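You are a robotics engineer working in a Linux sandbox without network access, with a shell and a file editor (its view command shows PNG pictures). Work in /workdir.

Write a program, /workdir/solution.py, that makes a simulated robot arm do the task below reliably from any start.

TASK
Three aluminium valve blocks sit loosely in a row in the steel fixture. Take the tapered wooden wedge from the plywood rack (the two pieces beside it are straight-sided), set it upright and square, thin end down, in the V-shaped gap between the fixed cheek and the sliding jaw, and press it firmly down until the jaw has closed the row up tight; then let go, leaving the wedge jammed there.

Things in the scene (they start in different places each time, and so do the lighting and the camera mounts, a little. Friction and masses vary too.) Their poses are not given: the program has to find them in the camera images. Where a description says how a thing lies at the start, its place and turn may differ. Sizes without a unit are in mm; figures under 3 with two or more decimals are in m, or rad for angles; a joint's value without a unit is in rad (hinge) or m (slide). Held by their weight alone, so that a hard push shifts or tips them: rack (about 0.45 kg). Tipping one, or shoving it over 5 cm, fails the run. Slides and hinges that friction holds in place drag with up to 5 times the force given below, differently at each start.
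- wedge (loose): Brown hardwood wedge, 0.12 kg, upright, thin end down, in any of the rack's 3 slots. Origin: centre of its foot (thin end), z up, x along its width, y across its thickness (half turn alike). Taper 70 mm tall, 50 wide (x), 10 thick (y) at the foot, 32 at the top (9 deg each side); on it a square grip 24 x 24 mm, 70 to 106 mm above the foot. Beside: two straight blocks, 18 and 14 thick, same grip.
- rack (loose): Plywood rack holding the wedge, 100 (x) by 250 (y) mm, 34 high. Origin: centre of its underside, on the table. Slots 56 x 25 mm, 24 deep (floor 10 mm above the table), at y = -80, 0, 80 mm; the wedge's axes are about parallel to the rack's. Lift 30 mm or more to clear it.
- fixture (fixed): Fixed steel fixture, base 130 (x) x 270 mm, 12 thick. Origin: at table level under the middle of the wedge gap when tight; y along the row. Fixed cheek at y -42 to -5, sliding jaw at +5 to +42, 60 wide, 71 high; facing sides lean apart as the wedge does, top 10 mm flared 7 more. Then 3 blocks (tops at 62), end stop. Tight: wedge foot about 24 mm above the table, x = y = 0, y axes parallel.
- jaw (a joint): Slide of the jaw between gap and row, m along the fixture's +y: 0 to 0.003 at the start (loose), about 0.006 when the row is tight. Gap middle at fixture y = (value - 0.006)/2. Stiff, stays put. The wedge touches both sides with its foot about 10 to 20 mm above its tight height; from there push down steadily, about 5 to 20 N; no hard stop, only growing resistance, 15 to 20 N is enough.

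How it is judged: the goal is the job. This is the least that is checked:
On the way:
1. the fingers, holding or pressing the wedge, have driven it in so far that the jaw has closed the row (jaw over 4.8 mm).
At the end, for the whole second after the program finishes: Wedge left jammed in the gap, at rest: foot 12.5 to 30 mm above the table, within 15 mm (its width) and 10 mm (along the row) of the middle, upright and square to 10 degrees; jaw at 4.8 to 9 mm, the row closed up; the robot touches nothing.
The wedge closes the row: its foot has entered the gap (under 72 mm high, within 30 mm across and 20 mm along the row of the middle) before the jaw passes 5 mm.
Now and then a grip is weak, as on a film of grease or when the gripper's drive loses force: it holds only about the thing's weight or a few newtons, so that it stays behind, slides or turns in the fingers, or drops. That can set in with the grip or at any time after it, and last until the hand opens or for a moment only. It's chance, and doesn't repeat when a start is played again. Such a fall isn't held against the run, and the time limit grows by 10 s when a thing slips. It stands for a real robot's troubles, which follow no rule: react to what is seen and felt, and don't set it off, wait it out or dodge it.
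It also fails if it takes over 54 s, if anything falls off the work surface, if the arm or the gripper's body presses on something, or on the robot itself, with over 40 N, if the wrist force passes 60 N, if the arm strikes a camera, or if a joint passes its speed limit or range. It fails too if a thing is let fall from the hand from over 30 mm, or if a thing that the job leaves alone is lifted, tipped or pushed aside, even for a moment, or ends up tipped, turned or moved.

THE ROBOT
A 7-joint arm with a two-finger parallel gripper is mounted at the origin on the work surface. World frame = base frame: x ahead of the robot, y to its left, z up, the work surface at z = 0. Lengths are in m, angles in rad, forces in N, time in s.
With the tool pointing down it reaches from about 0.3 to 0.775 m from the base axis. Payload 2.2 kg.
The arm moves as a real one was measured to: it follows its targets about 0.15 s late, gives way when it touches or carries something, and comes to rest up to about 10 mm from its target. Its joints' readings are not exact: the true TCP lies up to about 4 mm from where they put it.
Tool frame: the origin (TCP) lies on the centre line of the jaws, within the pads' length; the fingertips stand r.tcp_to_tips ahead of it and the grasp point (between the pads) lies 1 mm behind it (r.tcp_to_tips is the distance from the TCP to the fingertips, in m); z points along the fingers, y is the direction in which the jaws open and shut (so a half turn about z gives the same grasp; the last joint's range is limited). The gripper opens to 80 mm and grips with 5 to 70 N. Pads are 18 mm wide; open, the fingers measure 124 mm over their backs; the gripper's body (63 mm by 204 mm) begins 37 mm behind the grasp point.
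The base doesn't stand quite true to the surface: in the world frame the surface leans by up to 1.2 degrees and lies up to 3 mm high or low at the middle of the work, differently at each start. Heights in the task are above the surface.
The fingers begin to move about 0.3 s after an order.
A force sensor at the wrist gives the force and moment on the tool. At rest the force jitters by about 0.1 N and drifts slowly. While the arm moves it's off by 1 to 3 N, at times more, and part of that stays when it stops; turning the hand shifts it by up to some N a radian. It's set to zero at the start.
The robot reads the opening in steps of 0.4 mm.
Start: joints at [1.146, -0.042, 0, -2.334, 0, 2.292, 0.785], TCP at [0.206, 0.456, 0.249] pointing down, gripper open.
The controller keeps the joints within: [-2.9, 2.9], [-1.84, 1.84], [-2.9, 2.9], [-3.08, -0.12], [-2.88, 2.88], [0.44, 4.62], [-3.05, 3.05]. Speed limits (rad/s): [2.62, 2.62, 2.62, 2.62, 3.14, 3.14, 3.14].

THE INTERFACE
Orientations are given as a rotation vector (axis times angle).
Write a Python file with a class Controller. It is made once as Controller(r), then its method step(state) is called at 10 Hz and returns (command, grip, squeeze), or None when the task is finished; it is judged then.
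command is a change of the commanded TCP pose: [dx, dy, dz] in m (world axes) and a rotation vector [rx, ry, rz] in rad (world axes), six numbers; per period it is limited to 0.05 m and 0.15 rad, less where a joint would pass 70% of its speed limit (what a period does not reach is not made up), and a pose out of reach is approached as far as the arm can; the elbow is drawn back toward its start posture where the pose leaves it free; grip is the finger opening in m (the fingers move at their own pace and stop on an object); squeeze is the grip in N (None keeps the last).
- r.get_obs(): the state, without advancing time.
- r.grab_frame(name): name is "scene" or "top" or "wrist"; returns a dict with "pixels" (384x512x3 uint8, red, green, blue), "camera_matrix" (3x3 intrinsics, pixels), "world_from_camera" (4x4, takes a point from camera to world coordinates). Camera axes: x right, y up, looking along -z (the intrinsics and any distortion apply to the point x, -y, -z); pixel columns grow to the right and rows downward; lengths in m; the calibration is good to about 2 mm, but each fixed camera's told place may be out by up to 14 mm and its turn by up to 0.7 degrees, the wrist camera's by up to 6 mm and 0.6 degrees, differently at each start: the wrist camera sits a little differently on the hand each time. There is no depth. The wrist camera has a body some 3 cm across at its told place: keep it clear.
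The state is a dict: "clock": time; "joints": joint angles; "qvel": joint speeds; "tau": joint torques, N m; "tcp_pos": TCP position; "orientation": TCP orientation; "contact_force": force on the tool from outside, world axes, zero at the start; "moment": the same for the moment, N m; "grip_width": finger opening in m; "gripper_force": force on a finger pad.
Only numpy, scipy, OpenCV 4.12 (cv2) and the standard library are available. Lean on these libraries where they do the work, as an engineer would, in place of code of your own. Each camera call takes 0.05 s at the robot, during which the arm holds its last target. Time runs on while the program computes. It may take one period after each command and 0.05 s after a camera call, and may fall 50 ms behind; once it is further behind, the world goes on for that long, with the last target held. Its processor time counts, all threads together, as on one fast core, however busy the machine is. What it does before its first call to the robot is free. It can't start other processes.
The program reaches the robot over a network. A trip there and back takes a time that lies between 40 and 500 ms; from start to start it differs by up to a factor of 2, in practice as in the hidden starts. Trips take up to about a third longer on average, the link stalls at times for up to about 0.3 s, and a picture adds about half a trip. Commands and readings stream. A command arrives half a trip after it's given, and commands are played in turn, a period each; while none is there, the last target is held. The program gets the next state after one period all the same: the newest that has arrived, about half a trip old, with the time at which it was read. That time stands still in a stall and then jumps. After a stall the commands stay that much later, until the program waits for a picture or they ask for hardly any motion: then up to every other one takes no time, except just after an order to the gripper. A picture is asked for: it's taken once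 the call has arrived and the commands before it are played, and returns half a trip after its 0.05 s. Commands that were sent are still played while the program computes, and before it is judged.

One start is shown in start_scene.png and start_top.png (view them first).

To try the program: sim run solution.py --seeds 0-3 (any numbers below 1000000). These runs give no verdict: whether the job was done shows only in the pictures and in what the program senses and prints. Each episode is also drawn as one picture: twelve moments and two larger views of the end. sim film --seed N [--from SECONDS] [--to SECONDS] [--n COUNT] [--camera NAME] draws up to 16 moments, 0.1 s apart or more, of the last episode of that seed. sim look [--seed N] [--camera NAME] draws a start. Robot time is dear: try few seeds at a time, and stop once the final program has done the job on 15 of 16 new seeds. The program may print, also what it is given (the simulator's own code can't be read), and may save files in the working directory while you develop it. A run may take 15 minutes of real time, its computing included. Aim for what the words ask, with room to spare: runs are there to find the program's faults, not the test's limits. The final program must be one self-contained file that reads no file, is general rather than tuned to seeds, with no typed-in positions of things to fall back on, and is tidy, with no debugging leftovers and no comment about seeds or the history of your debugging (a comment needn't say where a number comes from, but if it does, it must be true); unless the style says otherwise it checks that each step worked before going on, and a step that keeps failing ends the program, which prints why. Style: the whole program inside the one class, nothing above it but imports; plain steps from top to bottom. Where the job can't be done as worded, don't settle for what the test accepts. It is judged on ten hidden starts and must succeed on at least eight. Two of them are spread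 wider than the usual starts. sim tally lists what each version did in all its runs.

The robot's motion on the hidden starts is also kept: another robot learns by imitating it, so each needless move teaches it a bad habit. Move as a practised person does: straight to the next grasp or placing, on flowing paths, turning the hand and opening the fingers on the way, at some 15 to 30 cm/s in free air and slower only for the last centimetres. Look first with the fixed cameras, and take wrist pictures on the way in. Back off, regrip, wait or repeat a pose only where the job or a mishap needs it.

View /workdir/start_scene.png

View /workdir/start_top.png

```bash
cd /workdir; ls -la; sim --help; sim run --help; sim look --help; sim film --help; nproc; python3 -c "import cv2,scipy,numpy;print(cv2.__version__,scipy.__version__,numpy.__version__)"
```

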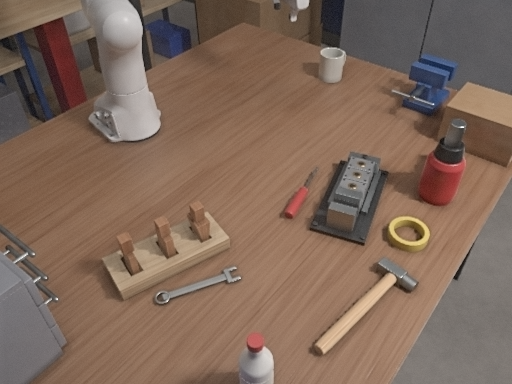

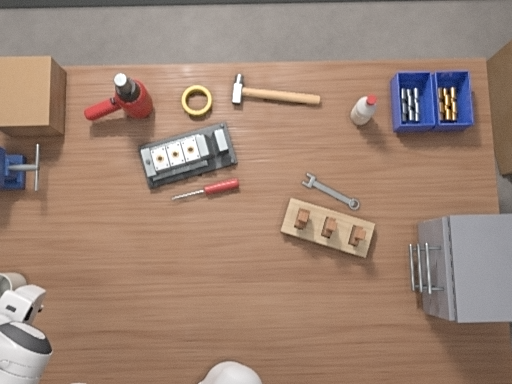

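```text
total 544
drwxr-xr-x  3 agent agent   4096 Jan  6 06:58 .
drwxr-xr-x 23 root  root    4096 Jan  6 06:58 ..
drwxr-xr-x  2 agent agent   4096 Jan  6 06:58 pics
-rw-r--r--  1 agent agent 272883 Jan  1  1970 start_scene.png
-rw-r--r--  1 agent agent 267773 Jan  1  1970 start_top.png
usage: sim [-h] {run,look,film,tally} ...

positional arguments:
  {run,look,film,tally}

options:
  -h, --help            show this help message and exit
usage: sim run [-h] [--seeds SEEDS] [--film] program

positional arguments:
  program

options:
  -h, --help     show this help message and exit
  --seeds SEEDS
  --film
usage: sim look [-h] [--seed SEED] [--camera CAMERA]

options:
  -h, --help       show this help message and exit
  --seed SEED
  --camera CAMERA
usage: sim film [-h] [--seed SEED] [--from START] [--to STOP] [--n N]
                [--camera CAMERA]

options:
  -h, --help       show this help message and exit
  --seed SEED
  --from START
  --to STOP
  --n N
  --camera CAMERA
4
4.12.0 1.16.1 2.3.5
```

```bash
cd /workdir; for s in 0 1 2; do sim look --seed $s; done; sim look --seed 0 --camera wrist; sim look --seed 0 --camera top; ls -la . pics; sim tally
```

```text
picture: /workdir/pics/look_1.png
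picture: /workdir/pics/look_2.png
picture: /workdir/pics/look_3.png
picture: /workdir/pics/look_4.png
picture: /workdir/pics/look_5.png
.:
total 544
drwxr-xr-x  3 agent agent   4096 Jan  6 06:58 .
drwxr-xr-x 23 root  root    4096 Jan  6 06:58 ..
drwxr-xr-x  2 agent agent   4096 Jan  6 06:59 pics
-rw-r--r--  1 agent agent 272883 Jan  1  1970 start_scene.png
-rw-r--r--  1 agent agent 267773 Jan  1  1970 start_top.png

pics:
total 1344
drwxr-xr-x 2 agent agent   4096 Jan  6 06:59 .
drwxr-xr-x 3 agent agent   4096 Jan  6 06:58 ..
-rw-r--r-- 1 agent agent 279539 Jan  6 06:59 look_1.png
-rw-r--r-- 1 agent agent 284292 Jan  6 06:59 look_2.png
-rw-r--r-- 1 agent agent 283664 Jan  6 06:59 look_3.png
-rw-r--r-- 1 agent agent 228372 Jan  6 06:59 look_4.png
-rw-r--r-- 1 agent agent 278678 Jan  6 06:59 look_5.png
no runs yet
```

```bash
cd /workdir; for s in 1 2 3 4 5 6 7 8; do sim look --seed $s --camera top; done; python3 -c "
import cv2,numpy as np
im=[cv2.imread(f'pics/look_{i}.png') for i in range(1,14)]
print([i.shape for i in im])
cv2.imwrite('m1.png',np.vstack([np.hstack(im[0:2]),np.hstack(im[2:4])]))
cv2.imwrite('m2.png',np.vstack([np.hstack(im[4:7]),np.hstack(im[7:10]),np.hstack(im[10:13])]))
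"
```

View /workdir/m1.png

View /workdir/m2.png

```text
picture: /workdir/pics/look_6.png
picture: /workdir/pics/look_7.png
picture: /workdir/pics/look_8.png
picture: /workdir/pics/look_9.png
picture: /workdir/pics/look_10.png
picture: /workdir/pics/look_11.png
picture: /workdir/pics/look_12.png
picture: /workdir/pics/look_13.png
[(384, 512, 3), (384, 512, 3), (384, 512, 3), (384, 512, 3), (384, 512, 3), (384, 512, 3), (384, 512, 3), (384, 512, 3), (384, 512, 3), (384, 512, 3), (384, 512, 3), (384, 512, 3), (384, 512, 3)]
```

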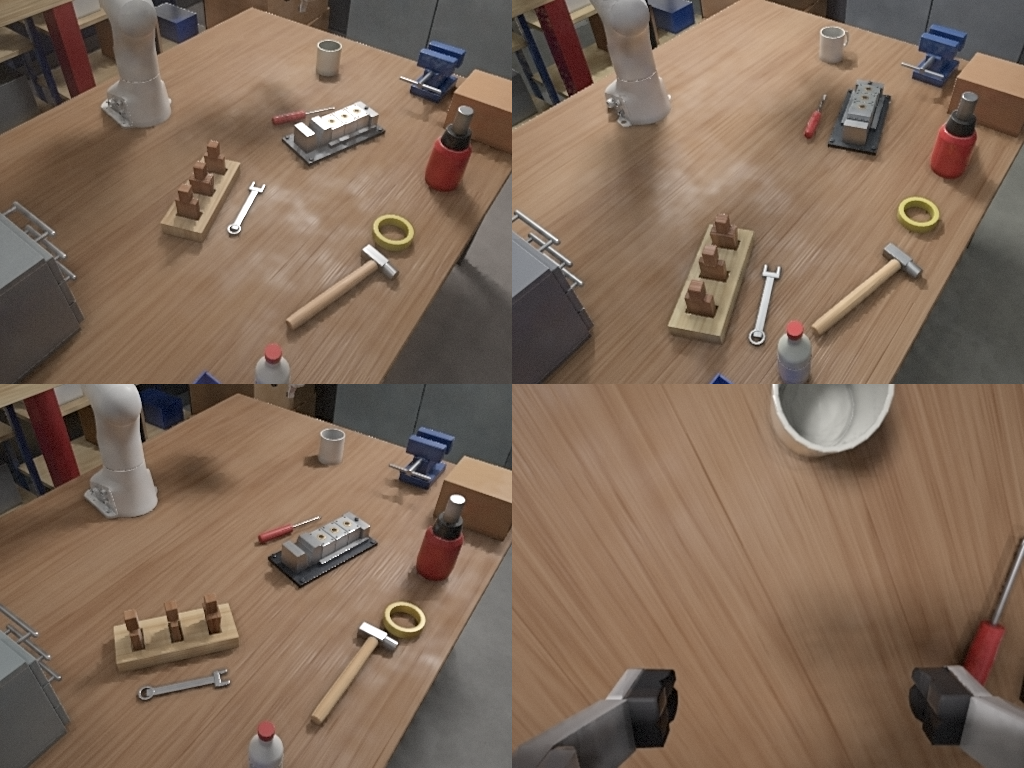

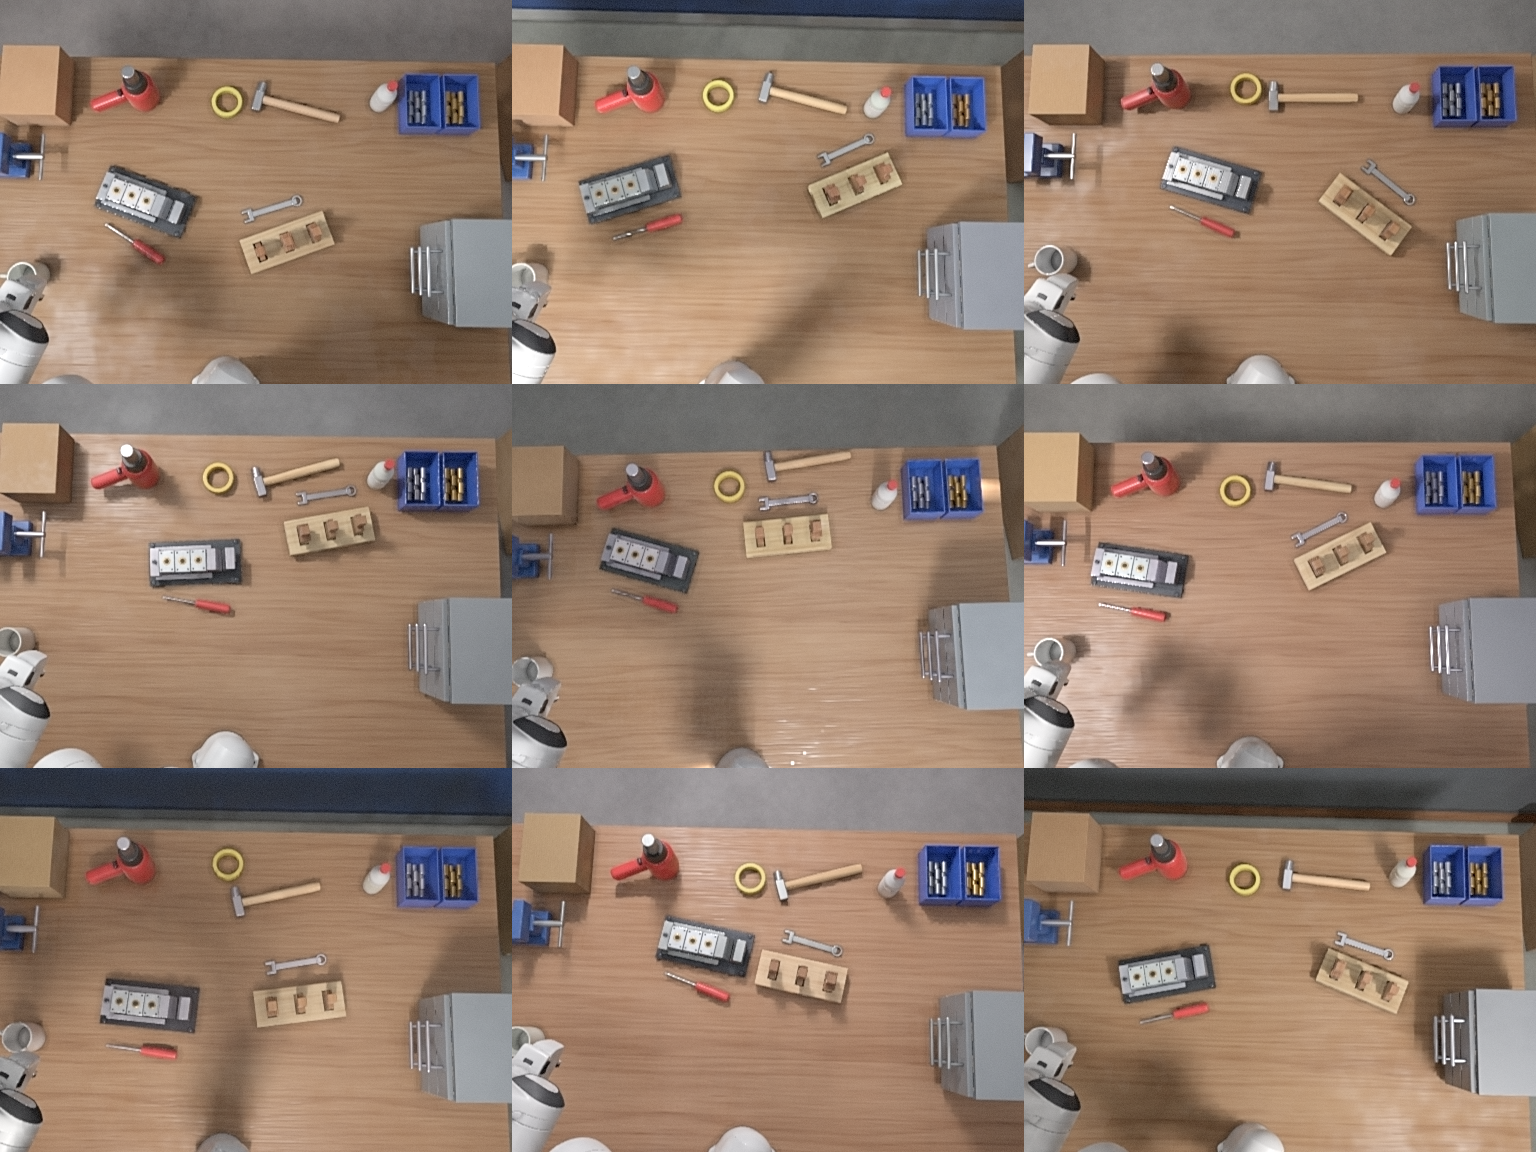

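```bash
cd /workdir; mkdir -p data; cat > probe0.py <<'E'
import numpy as np, pickle, time
class Controller:
    def __init__(s,r):
        s.r=r
    def step(s,st):
        r=s.r
        d={n:r.grab_frame(n) for n in ('top','scene','wrist')}
        d['st']=st
        pickle.dump(d,open('/workdir/data/s_%d.pkl'%(time.time()*1000),'wb'))
        np.set_printoptions(precision=4,suppress=True)
        print(st, r.tcp_to_tips, [a for a in dir(r) if a[0]!='_'])
        for n in ('top','scene','wrist'): print(n,{k:v for k,v in d[n].items() if k!='pixels'})
        print(r.get_obs()['clock'])
        return None
E
sim run probe0.py --seeds 0-1; ls data
```

```text
seed 0: ran (2.48 s)
  peaks (forces smoothed over 0.04 s; joint_speed as a share of its limit): {'wrist_N': 0.03, 'joint_speed': 0.0}
  printed:
    {'clock': 0.0, 'joints': array([ 1.1459, -0.0426,  0.0001, -2.3373, -0.    ,  2.2922,  0.7854]), 'qvel': array([-0.0032, -0.0017, -0.0026, -0.0006,  0.0015,  0.0049,  0.0006]), 'tau': array([ -0.1341, -27.2068,  -0.1746,  21.2433,   0.4708,   2.4433,
             0.0412]), 'tcp_pos': array([0.2056, 0.4545, 0.2483]), 'orientation': array([ 2.6387,  1.7025, -0.0032]), 'contact_force': array([0., 0., 0.]), 'moment': array([-0.0016, -0.001 , -0.0024]), 'gripper_force': 0.0, 'grip_width': 0.080514} 0.008 ['Unreachable', 'get_obs', 'grab_frame', 'tcp_to_tips']
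    top {'camera_matrix': array([[497.5249,   0.    , 255.5855],
           [  0.    , 497.5249, 193.0761],
           [  0.    ,   0.    ,   1.    ]]), 'world_from_camera': array([[ 0.0053,  0.9921, -0.125 ,  0.355 ],
           [-0.9999,  0.0039, -0.0119, -0.0946],
           [-0.0114,  0.1251,  0.9921,  1.4584],
           [ 0.    ,  0.    ,  0.    ,  1.    ]])}
    scene {'camera_matrix': array([[468.8983,   0.    , 267.2451],
           [  0.    , 468.8983, 195.2118],
           [  0.    ,   0.    ,   1.    ]]), 'world_from_camera': array([[ 0.791 , -0.4246,  0.4405,  1.0139],
           [ 0.6117,  0.5366, -0.5813, -0.7314],
           [ 0.0105,  0.7292,  0.6842,  0.813 ],
           [ 0.    ,  0.    ,  0.    ,  1.    ]])}
    wrist {'camera_matrix': array([[311.7919,   0.    , 257.7577],
           [  0.    , 311.7919, 189.9198],
           [  0.    ,   0.    ,   1.    ]]), 'world_from_camera': array([[ 0.9107,  0.393 ,  0.1275,  0.2281],
           [-0.4131,  0.866 ,  0.2817,  0.5166],
           [ 0.0003, -0.3092,  0.951 ,  0.3312],
           [ 0.    ,  0.    ,  0.    ,  1.    ]])}
    1.0583
seed 1: ran (2.26 s)
  peaks (forces smoothed over 0.04 s; joint_speed as a share of its limit): {'wrist_N': 0.02, 'joint_speed': 0.0}
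  printed:
    {'clock': 0.0, 'joints': array([ 1.1459, -0.0426,  0.0001, -2.3373,  0.    ,  2.2923,  0.7854]), 'qvel': array([-0.0028,  0.0004,  0.0035,  0.0031,  0.0021,  0.0025,  0.0014]), 'tau': array([ -0.4147, -26.8022,  -0.4588,  21.4367,   0.4853,   2.4757,
             0.0407]), 'tcp_pos': array([0.2056, 0.4545, 0.2483]), 'orientation': array([ 2.6387,  1.7025, -0.0032]), 'contact_force': array([0., 0., 0.]), 'moment': array([ 0.0024, -0.0054,  0.0016]), 'gripper_force': 0.0, 'grip_width': 0.080514} 0.008 ['Unreachable', 'get_obs', 'grab_frame', 'tcp_to_tips']
    top {'camera_matrix': array([[497.5249,   0.    , 255.5855],
           [  0.    , 497.5249, 193.0761],
           [  0.    ,   0.    ,   1.    ]]), 'world_from_camera': array([[ 0.0148,  0.9934, -0.1135,  0.3677],
           [-0.9998,  0.0165,  0.0144, -0.0531],
           [ 0.0161,  0.1133,  0.9934,  1.4341],
           [ 0.    ,  0.    ,  0.    ,  1.    ]])}
    scene {'camera_matrix': array([[468.8983,   0.    , 267.2451],
           [  0.    , 468.8983, 195.2118],
           [  0.    ,   0.    ,   1.    ]]), 'world_from_camera': array([[ 0.8116, -0.4016,  0.4242,  1.0146],
           [ 0.5836,  0.5882, -0.5599, -0.6983],
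           [-0.0246,  0.702 ,  0.7118,  0.8032],
           [ 0.    ,  0.    ,  0.    ,  1.    ]])}
    wrist {'camera_matrix': array([[311.7919,   0.    , 257.7577],
           [  0.    , 311.7919, 189.9198],
           [  0.    ,   0.    ,   1.    ]]), 'world_from_camera': array([[ 0.9107,  0.393 ,  0.1275,  0.2281],
           [-0.4131,  0.866 ,  0.2817,  0.5166],
           [ 0.0003, -0.3092,  0.951 ,  0.3312],
           [ 0.    ,  0.    ,  0.    ,  1.    ]])}
    0.8667
2 run
s_1799218807090.pkl
s_1799218807668.pkl
```

```bash
cd /workdir; python3 -c "
import cv2,numpy as np,pickle,glob
o=[]
for f,(a,b,c,d) in zip(sorted(glob.glob('data/s_*')),[((85,150),(225,185),(270,85),(140,135)),((55,140),(280,135),(290,70),(135,215))]):
    D=pickle.load(open(f,'rb'))
    row=[]
    for n,(x,y) in zip(('top','top','scene','scene'),(a,b,c,d)):
        row.append(cv2.resize(D[n]['pixels'][y:y+125,x:x+125,::-1],None,fx=4,fy=4,interpolation=cv2.INTER_CUBIC))
    o.append(np.hstack(row))
cv2.imwrite('m1.png',np.vstack(o))
"
```

View /workdir/m1.png

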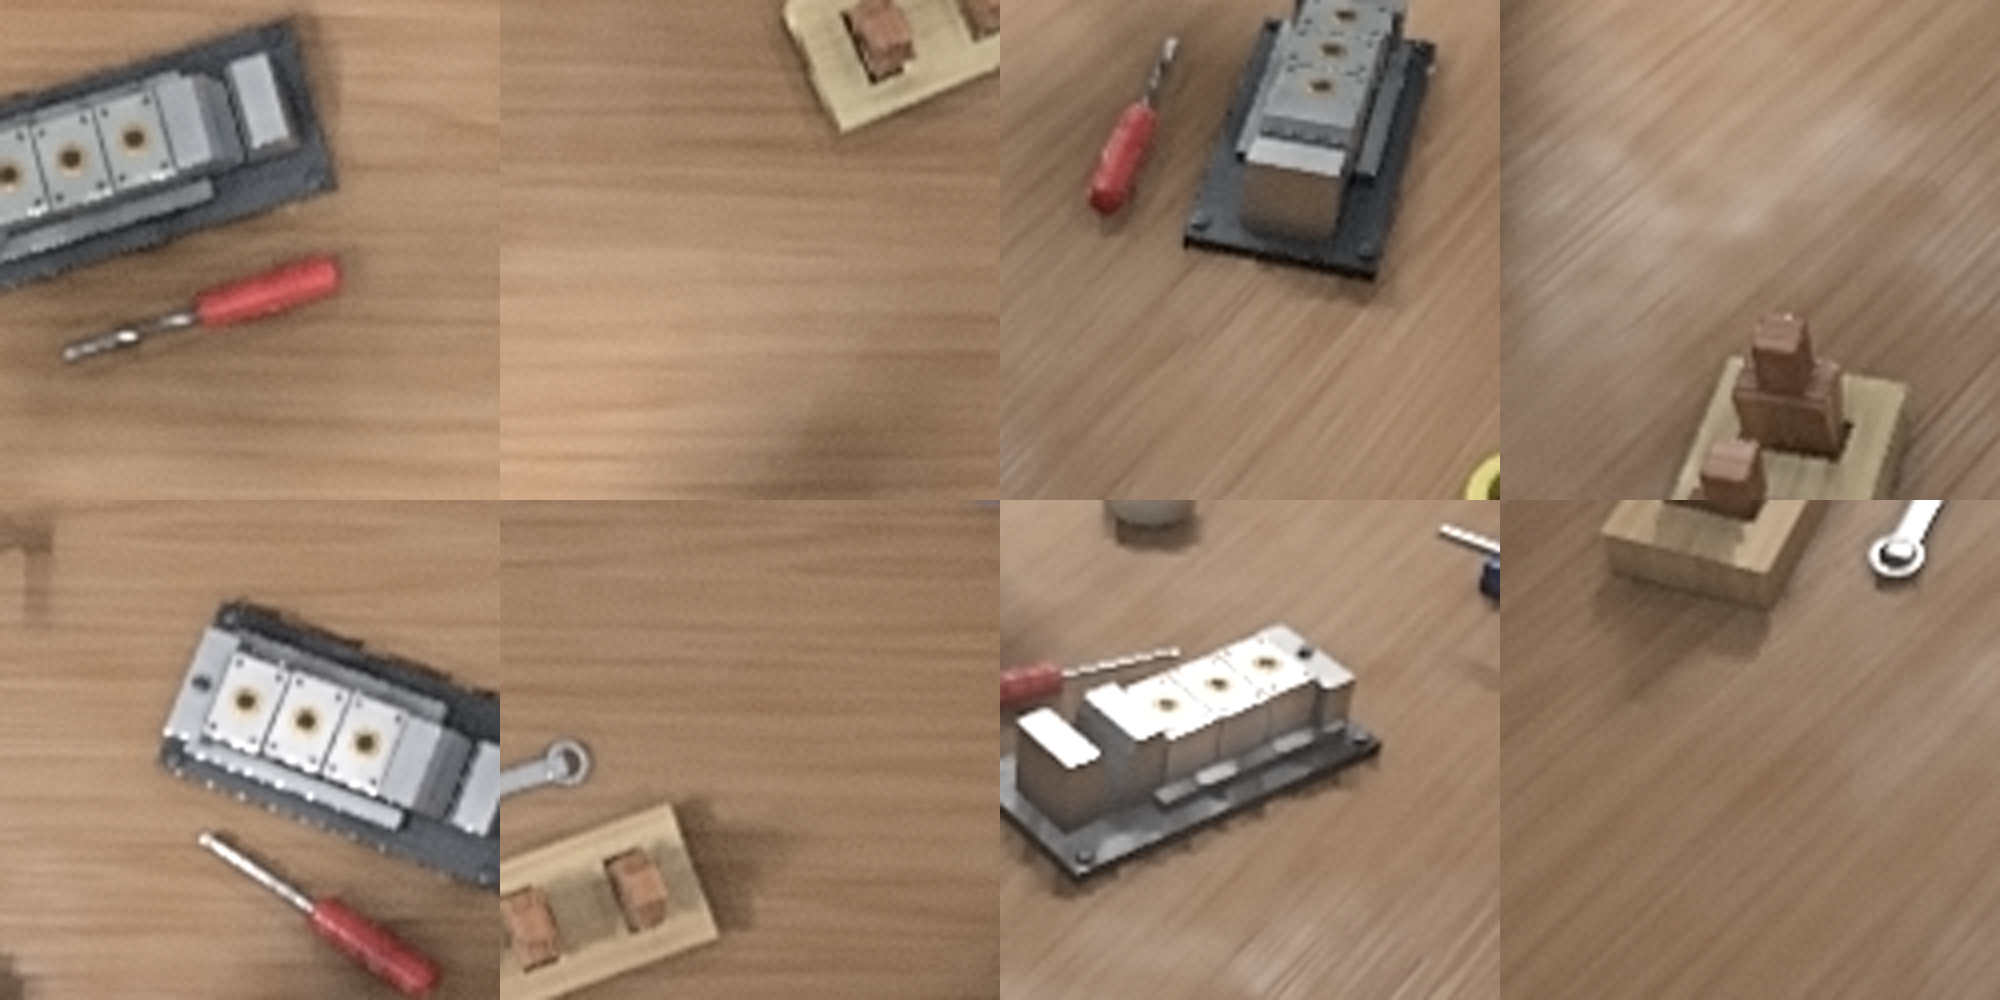

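```bash
cd /workdir; sed -i '/print(/d' probe0.py; sim run probe0.py --seeds 2-13 | grep -c ran; python3 -c "
import cv2,numpy as np,pickle,glob
o=[]
for f in sorted(glob.glob('data/s_*'))[:12]:
    D=pickle.load(open(f,'rb'))
    p=cv2.GaussianBlur(D['top']['pixels'].astype(np.float32),(0,0),0.8)[60:300]
    L=np.log(p+4)
    rg=L[...,0]-L[...,1]; gb=L[...,1]-L[...,2]
    print(np.median(rg),np.median(gb))
    rg-=np.median(rg);gb-=np.median(gb)
    o.append(np.clip(np.dstack([128-gb*400,128-rg*500,128+rg*500]),0,255).astype(np.uint8))
cv2.imwrite('m1.png',np.vstack([np.hstack(o[i:i+3]) for i in range(0,12,3)]))
"
```

View /workdir/m1.png

```text
12
0.20629048 0.22521853
0.21098399 0.22637844
0.20000553 0.19666386
0.22328639 0.17947769
0.194767 0.18757868
0.22629356 0.22663093
0.2231934 0.21607995
0.22149706 0.24286056
0.2335496 0.18800068
0.19401121 0.20688629
0.2175343 0.2560544
0.20511651 0.22435594
```

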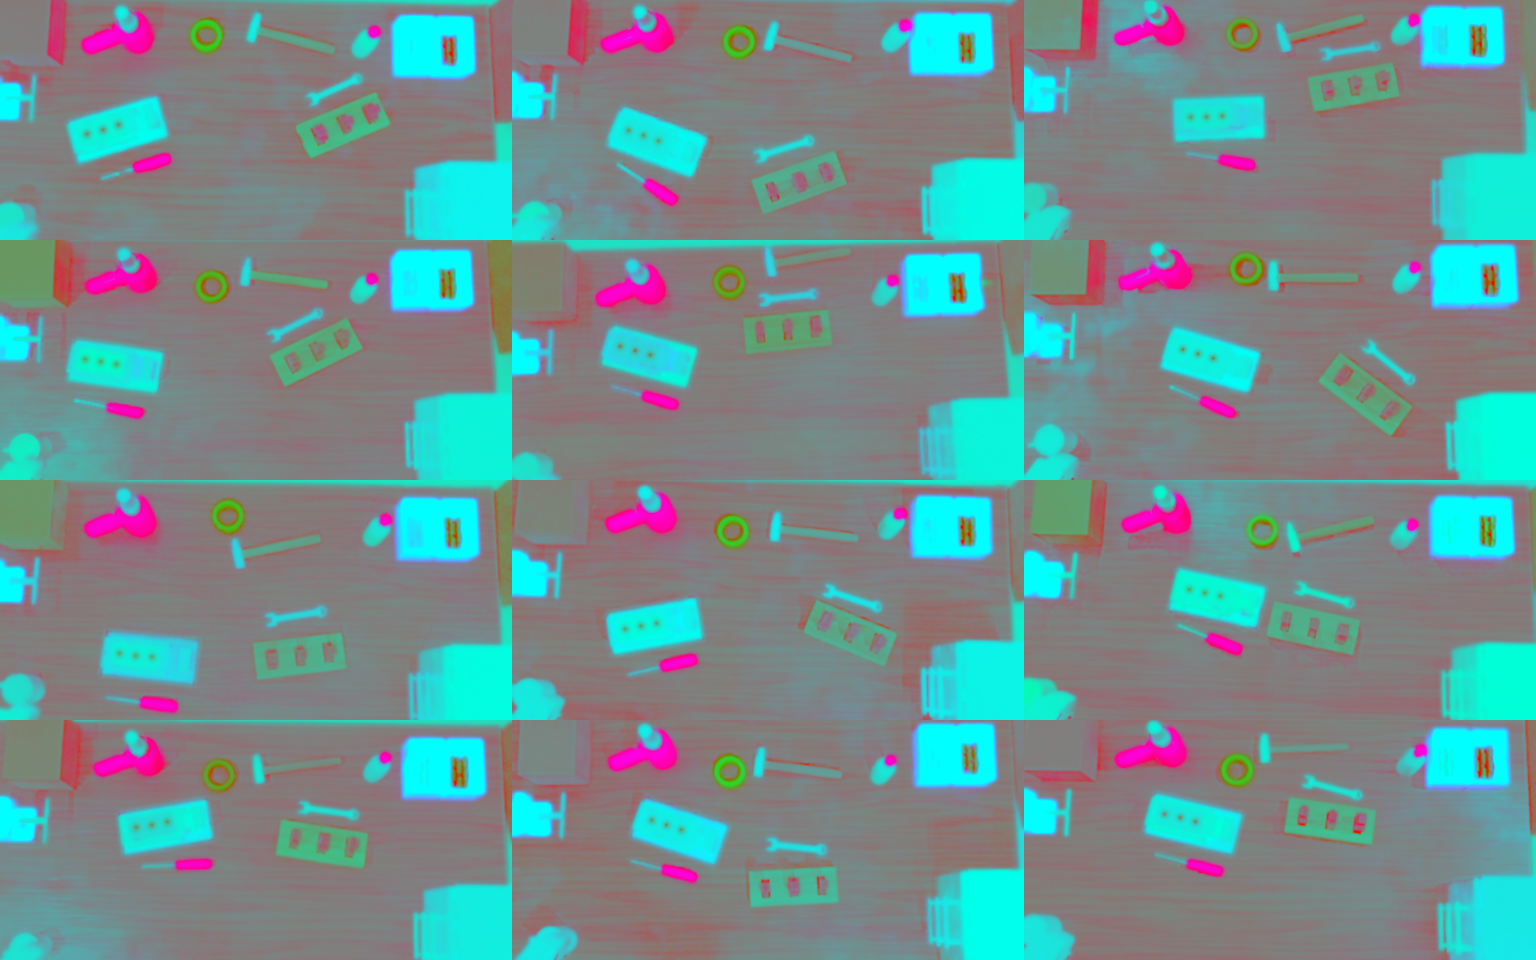

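```bash
cd /workdir; cat > probe1.py <<'E'
import numpy as np, pickle, time, cv2
from scipy.spatial.transform import Rotation as Rot
def project(f,P):
    T=f['world_from_camera'];K=f['camera_matrix']
    c=(P-T[:3,3])@T[:3,:3]
    return np.stack([K[0,2]+K[0,0]*c[...,0]/-c[...,2],K[1,2]+K[1,1]*c[...,1]/c[...,2]],-1)
def chroma(f):
    L=np.log(cv2.GaussianBlur(f['pixels'].astype(np.float32),(0,0),0.8)+4)
    rg=L[...,0]-L[...,1]; gb=L[...,1]-L[...,2]
    return rg-np.median(rg),gb-np.median(gb)
def find(f,feat,z,size):
    s=0.004
    xs=np.arange(0.15,0.95,s);ys=np.arange(-0.6,0.6,s)
    X,Y=np.meshgrid(xs,ys,indexing='ij')
    uv=project(f,np.dstack([X,Y,X*0+z])).astype(np.float32)
    m=cv2.remap(feat,uv,None,cv2.INTER_LINEAR,borderMode=cv2.BORDER_REPLICATE)
    g=np.arange(-45,46)*s
    gx,gy=np.meshgrid(g,g,indexing='ij')
    best=(-9,)
    for a in np.radians(np.arange(-90,90,3)):
        d=np.maximum(abs(gx*np.cos(a)+gy*np.sin(a))-size[0]/2,abs(-gx*np.sin(a)+gy*np.cos(a))-size[1]/2)
        i=(d<0);o=(d>0)&(d<0.02)
        k=(i/i.sum()-o/o.sum()).astype(np.float32)
        r=cv2.filter2D(m,-1,k)
        j=np.unravel_index(r.argmax(),r.shape)
        if r[j]>best[0]: best=(r[j],xs[j[0]],ys[j[1]],a)
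    return best
def down(yaw): return Rot.from_euler('z',yaw)*Rot.from_euler('x',np.pi)
def Rz(a): return Rot.from_euler('z',a).as_matrix()
class Controller:
    def __init__(s,r):
        s.r=r;s.g=s.run();s.log=[];s.fr=[];s.grip=0.08
    def step(s,st):
        s.st=st
        c=next(s.g,None)
        s.log.append((st,getattr(s,'p',None),s.R.as_rotvec()))
        if c is None: pickle.dump((s.log,s.fr,s.info),open('/workdir/data/v_%d.pkl'%(s.info[0][1]*1e3*1000+abs(s.info[0][2])*1e3),'wb'))
        return c
    def move(s,p,R,v=0.25,settle=5):
        p0,R0=s.p.copy(),s.R
        w=(R*R0.inv()).as_rotvec()
        n=int(max(np.linalg.norm(p-p0)/v*15,np.linalg.norm(w)*15,5))
        for i in list(range(1,n+1))+[n]*settle:
            t=i/n;u=t*t*(3-2*t)
            q=p0+(p-p0)*u;Q=Rot.from_rotvec(w*u)*R0
            c=np.r_[q-s.p,(Q*s.R.inv()).as_rotvec()]
            s.p,s.R=q,Q
            yield c,s.grip,None
    def snap(s,tag,n='wrist'):
        f=s.r.grab_frame(n);s.fr.append((tag,f,s.r.get_obs()));return f
    def run(s):
        s.p=s.st['tcp_pos'].copy();s.R=Rot.from_rotvec(s.st['orientation'])
        f=s.snap('top','top');s.snap('scene','scene');s.snap('start')
        rg,gb=chroma(f)
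        fx=find(f,np.clip(-(rg+gb)/0.35,0,1),0.012,(0.13,0.27))
        rk=find(f,np.clip((gb-rg)/0.12,0,1)*np.clip(1+(gb+rg+0.1)/0.1,0,1),0.034,(0.1,0.25))
        print(fx,rk);s.info=(fx,rk)
        F=np.array([fx[1],fx[2],0])+Rz(fx[3])@[0,-0.075,0];K=np.array([rk[1],rk[2],0])
        for o in ([0,0.07,0.24],[-0.02,0,0.19],[0,0,0.14]):
            yield from s.move(F+Rz(fx[3])@o,down(fx[3]));s.snap('fix')
        yield from s.move(F+[0,0,0.22],down(fx[3]),settle=0)
        s.grip=0.05
        for o in ([0,0.0,0.24],[0.04,0,0.19],[0,0.08,0.16],[0,-0.08,0.16]):
            yield from s.move(K+Rz(rk[3])@o,down(rk[3]));s.snap('rack')
E
sim run probe1.py --seeds 0-1; ls data pics
```

```text
seed 0: ran (17.53 s, 0.88 s of it while the program computed)
  peaks (forces smoothed over 0.04 s; joint_speed as a share of its limit): {'wrist_N': 10.78, 'joint_speed': 0.64}
  printed:
    (np.float32(0.81543), np.float64(0.5140000000000003), np.float64(0.2520000000000008), np.float64(-0.3665191429188092)) (np.float32(0.3298311), np.float64(0.8220000000000006), np.float64(5.551115123125783e-16), np.float64(0.9948376736367679))
seed 1: ran (16.17 s, 0.73 s of it while the program computed)
  peaks (forces smoothed over 0.04 s; joint_speed as a share of its limit): {'wrist_N': 10.65, 'joint_speed': 0.64}
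  printed:
    (np.float32(0.86213875), np.float64(0.5340000000000004), np.float64(0.32400000000000084), np.float64(0.3141592653589793)) (np.float32(0.33492896), np.float64(0.7980000000000006), np.float64(0.07600000000000062), np.float64(1.5184364492350666))
seed 0 drawn, picture: /workdir/pics/film_16_0.png
seed 1 drawn, picture: /workdir/pics/film_16_1.png
2 run
data:
s_1799218807090.pkl
s_1799218807668.pkl
s_1799218875537.pkl
s_1799218875740.pkl
s_1799218875862.pkl
s_1799218876097.pkl
s_1799218882275.pkl
s_1799218882301.pkl
s_1799218882741.pkl
s_1799218883913.pkl
s_1799218890283.pkl
s_1799218891924.pkl
s_1799218892362.pkl
s_1799218894846.pkl
v_514252.pkl
v_534324.pkl

pics:
film_16_0.png
film_16_1.png
look_1.png
look_10.png
look_11.png
look_12.png
look_13.png
look_2.png
look_3.png
look_4.png
look_5.png
look_6.png
look_7.png
look_8.png
look_9.png
```

```bash
cd /workdir; python3 -c "
import cv2,numpy as np,pickle,glob
from probe1 import *
o=[]
for f in sorted(glob.glob('data/v_*')):
    log,fr,info=pickle.load(open(f,'rb'))
    o.append(np.hstack([x[1]['pixels'][...,::-1] for x in fr if x[0]=='fix']))
cv2.imwrite('m1.png',cv2.resize(np.vstack(o),None,fx=1.3,fy=1.3))
for f in sorted(glob.glob('data/s_*')):
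    f=pickle.load(open(f,'rb'))['top']
    rg,gb=chroma(f)
    feat=np.clip((gb-rg)/0.1,0,1)*(gb<0.2)*(gb+rg>-0.2)
    rk=find(f,feat.astype(np.float32),0.034,(0.1,0.25))
    uv=project(f,np.array([rk[1],rk[2],0.034])+np.array([[0,.04,0],[0,-.04,0],[0.04,0,0]])@Rz(rk[3]).T).astype(int)
    print(np.round(rk,3),rg[uv[:,1],uv[:,0]].round(2),gb[uv[:,1],uv[:,0]].round(2))
np.set_printoptions(precision=4,suppress=True,linewidth=200)
for st,p,R in log[::2]: print(round(st['clock'],2),p,(st['tcp_pos']-p)*1000,np.degrees((Rot.from_rotvec(st['orientation'])*Rot.from_rotvec(R).inv()).as_rotvec()).round(2),st['contact_force'].round(1))
"
```

View /workdir/m1.png

```text
[ 0.407  0.554 -0.316  0.419] [-0.06 -0.   -0.1 ] [ 0.    0.02 -0.  ]
[ 0.227  0.398 -0.172  0.367] [-0.07 -0.06 -0.07] [-0.02 -0.01 -0.01]
[ 0.398  0.646 -0.304  0.209] [-0.06 -0.08 -0.08] [ 0.02  0.   -0.01]
[ 0.617  0.586 -0.264  0.419] [-0.07 -0.06 -0.09] [0.03 0.03 0.01]
[ 0.514  0.666 -0.144  0.052] [-0.07 -0.07 -0.05] [0.04 0.04 0.04]
[ 0.385  0.474 -0.288 -0.628] [-0.03 -0.06 -0.05] [0.05 0.03 0.03]
[ 0.384  0.43  -0.216  0.157] [-0.09 -0.09 -0.05] [-0.02 -0.02 -0.  ]
[ 0.29   0.502 -0.28  -0.367] [ 0.02  0.01 -0.07] [-0.02  0.03 -0.02]
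[0.491 0.77  0.596 0.   ] [-0.06 -0.06 -0.06] [0.06 0.05 0.05]
[ 0.506  0.586 -0.252 -0.157] [-0.08 -0.09 -0.09] [0.03 0.04 0.  ]
[ 0.23   0.406 -0.124  0.052] [-0.1  -0.1  -0.08] [-0.04 -0.04 -0.04]
[ 0.401  0.61  -0.196 -0.157] [-0.09 -0.08 -0.07] [-0.01 -0.01 -0.01]
[ 0.379  0.582 -0.336 -0.314] [-0.09 -0.09 -0.07] [-0.01 -0.01 -0.  ]
[0.184 0.79  0.032 1.152] [ 0.02  0.02 -0.03] [0.11 0.07 0.19]
0.0 [0.2077 0.4536 0.2482] [-2.1735  0.8907  0.0547] [-0.    0.    0.31] [0. 0. 0.]
1.8 [0.2239 0.447  0.2478] [-18.2727   7.4943   0.4746] [-0.    0.    2.64] [ 0.  -0.2  0.3]
2.01 [0.2528 0.4351 0.2471] [-46.2513  18.9227   1.2035] [-0.01  0.02  6.7 ] [-0.4  0.1 -0.4]
2.2 [0.2911 0.4194 0.2462] [-71.6532  28.5173   2.1582] [-0.    0.07 10.59] [ 0.4  1.3 -1.1]
2.41 [0.3354 0.4012 0.245 ] [-88.2156  32.0024   3.2318] [ 0.03  0.14 13.37] [-0.1 -0.9  0.8]
2.6 [0.3823 0.382  0.2439] [-100.2927   33.9625    4.61  ] [ 0.14  0.11 15.58] [-1.2  0.9  0.8]
2.81 [0.4284 0.3632 0.2427] [-101.2436   33.3778    5.0662] [ 0.18 -0.16 16.03] [-1.  -0.5  1.6]
2.99 [0.4701 0.3461 0.2416] [-102.7977   33.7704    4.8023] [ 0.05 -0.6  16.51] [-2.1 -0.4 -0.4]
3.2 [0.5042 0.3321 0.2408] [-89.7713  28.5019   4.7385] [-0.02 -1.34 14.78] [ 1.1 -0.2 -2. ]
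3.39 [0.5271 0.3227 0.2402] [-70.5806  20.8155   3.7754] [ 0.14 -1.81 12.07] [-0.1 -1.4 -0.3]
3.61 [0.5355 0.3192 0.24  ] [-40.4847   9.1729   2.4599] [ 0.08 -1.83  7.49] [-0.5 -0.3 -1.7]
3.79 [0.5355 0.3192 0.24  ] [-16.5843   0.3015   1.3438] [ 0.   -1.72  3.83] [ 0.3 -0.1  0.1]
4.01 [0.5355 0.3192 0.24  ] [-1.8105 -4.4902  0.0947] [-0.22 -1.55  1.48] [-1.1  0.1 -0.7]
4.21 [0.5358 0.3117 0.2348] [-1.4064  5.0382  5.0198] [-0.2  -1.35  1.01] [-1.1 -0.4 -0.1]
4.74 [0.5372 0.2721 0.2076] [-2.9267 45.4542 32.0222] [ 0.18 -1.09  0.77] [-0.9 -0.4 -0.1]
4.95 [0.5382 0.2465 0.19  ] [-3.1459 68.3882 48.2631] [ 0.08 -0.94  0.51] [-1.9  0.5  1. ]
5.15 [0.5382 0.2465 0.19  ] [-2.8636 34.7285 25.9549] [-1.01  0.92 -0.85] [-1.1 -0.7  0.9]
5.35 [0.5382 0.2465 0.19  ] [-0.1867 -3.7279  0.1667] [-1.31  1.29 -1.2 ] [-1.5 -3.5 -1. ]
5.55 [0.5401 0.2471 0.1848] [-3.1166 -2.6373  2.7305] [-0.98  0.94 -0.69] [-0.6 -0.1  0.5]
6.08 [0.5505 0.2505 0.1576] [-13.7778  -4.2936  29.5983] [-0.66  0.99 -0.6 ] [-1.  -0.4  0.2]
6.29 [0.5572 0.2527 0.14  ] [-20.4584  -6.0441  46.7323] [-0.58  0.96 -0.58] [-1.2 -0.2  0.8]
6.48 [0.5572 0.2527 0.14  ] [-17.8221  -6.2387  30.9778] [-0.63  0.8  -0.66] [-1.4 -0.6 -0.2]
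6.68 [0.5572 0.2527 0.14  ] [-10.657   -4.6234   3.4073] [-0.91  0.68 -0.68] [-2.2 -1.3 -1.2]
6.88 [0.5572 0.2527 0.1483] [-5.0211 -2.1517 -9.6807] [-0.77  0.51 -0.68] [-1.  -0.1  0.1]
7.43 [0.5572 0.2527 0.1918] [ -3.7315  -1.0068 -52.0031] [-0.37  0.49 -0.74] [-0.9 -0.2  0.4]
7.62 [0.5572 0.2527 0.22  ] [ -1.7937   0.049  -78.0553] [-0.23  0.23 -0.73] [-2.1 -0.4 -1.6]
7.83 [0.5654 0.2466 0.2207] [ -1.997   10.4274 -46.9184] [ 0.6  -0.97 -2.99] [-2.5  1.2  1. ]
8.03 [0.5876 0.2304 0.2225] [-25.9078  26.1683  -4.4091] [ 1.07 -0.96 -9.12] [-2.1  1.6  2.6]
8.22 [0.6196 0.2069 0.2252] [-58.233   44.3324  -1.7011] [  0.82  -0.65 -17.66] [-1.5  1.2 -1.1]
8.43 [0.6576 0.179  0.2283] [-79.7829  53.403   -4.9297] [  0.84  -1.   -23.83] [-1.2  0.5  0.3]
8.62 [0.6976 0.1497 0.2317] [-91.6029  59.6639  -3.8475] [  1.01  -1.37 -27.83] [-0.4  1.2 -0.5]
8.83 [0.7356 0.1218 0.2348] [-92.4532  59.0146  -3.816 ] [  0.95  -1.61 -28.23] [ 0.4 -1.2 -0. ]
9.02 [0.7676 0.0983 0.2375] [-89.2363  56.0363  -3.4618] [  0.82  -1.72 -27.15] [-1.  -1.1 -1.5]
9.23 [0.7897 0.0821 0.2393] [-70.9211  42.6532  -1.7626] [  0.59  -1.69 -21.36] [ 1.  -0.3  1.3]
9.43 [0.798 0.076 0.24 ] [-47.6538  26.7398   0.1766] [  0.38  -1.43 -14.1 ] [0.1 0.9 0.1]
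9.62 [0.798 0.076 0.24 ] [-29.359   10.1858  -9.4561] [-0.02  1.15 -6.3 ] [ 0.4 -1.2  4.6]
9.83 [0.798 0.076 0.24 ] [-20.3758   2.7968 -52.3312] [-0.37  4.2  -1.85] [ 1.1 -0.3 -8.9]
10.02 [0.7982 0.0802 0.2348] [-4.3519 -2.0803 10.9642] [ 0.11 -0.5  -1.05] [0.7 1.2 4. ]
10.56 [0.7994 0.1019 0.2076] [ -5.8901 -24.5     32.245 ] [ 0.05 -0.   -0.89] [ 0.5  0.2 -0.2]
10.76 [0.8001 0.1159 0.19  ] [ -7.1824 -37.7554  47.5681] [ 0.02  0.21 -0.83] [-0.   0.1  0.4]
10.97 [0.8001 0.1159 0.19  ] [-10.3744 -20.2851  24.5267] [-0.1   1.31  0.34] [0.5 0.5 2. ]
11.15 [0.8001 0.1159 0.19  ] [-11.7525  -0.6045  -0.5198] [-0.17  1.74  0.83] [ 0.7  1.6 -2. ]
11.35 [0.7916 0.1122 0.1869] [-1.3793  4.3888  1.3659] [-0.15  1.3   0.76] [0.9 1.2 0.1]
11.89 [0.747  0.0928 0.1706] [44.355  23.2609 20.2882] [-0.1   0.99  0.7 ] [ 0.8  0.4 -0. ]
12.1 [0.7181 0.0802 0.16  ] [76.5474 36.0521 26.4349] [0.01 0.12 0.69] [ 1.9  1.8 -0.8]
12.3 [0.7181 0.0802 0.16  ] [86.047  30.0936 32.2486] [ 0.34 -3.88  0.27] [ 2.   0.7 -4.1]
12.49 [0.7181 0.0802 0.16  ] [82.6655 17.5281 88.1803] [ 0.71 -7.88 -0.52] [ 0.7 -0.3 12.4]
12.7 [0.7236 0.0799 0.16  ] [23.5542 10.804  -2.0965] [-0.45  1.24 -0.47] [-1.9 -0.3 -3.5]
13.24 [0.7595 0.078  0.16  ] [-17.1016  12.259    5.8293] [-0.35  0.47 -0.45] [ 0.7  0.4 -0.1]
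13.44 [0.8113 0.0753 0.16  ] [-68.5387  14.9554   6.1768] [-0.35  0.42 -0.45] [-1.  -0.2 -1.1]
13.65 [0.8577 0.0729 0.16  ] [-96.5068  15.9091  15.3941] [-0.3  -1.01 -0.7 ] [ 0.8  0.4 -0.1]
13.85 [0.8779 0.0718 0.16  ] [-96.1071  13.0116   1.8737] [-0.46  0.06 -0.87] [ 1.8  1.  -3.6]
14.05 [0.8779 0.0718 0.16  ] [-81.0635   6.6419   4.1487] [-0.35 -1.07 -0.91] [ 0.8 -0.3  0.7]
14.24 [0.8779 0.0718 0.16  ] [-76.3152   3.0299   7.4377] [-0.38 -0.9  -0.92] [0.3 0.4 1.1]
14.45 [0.8779 0.0718 0.16  ] [-72.7559   3.0524   3.2721] [-0.37 -1.   -0.9 ] [-0.3  0.8 -0.3]
```

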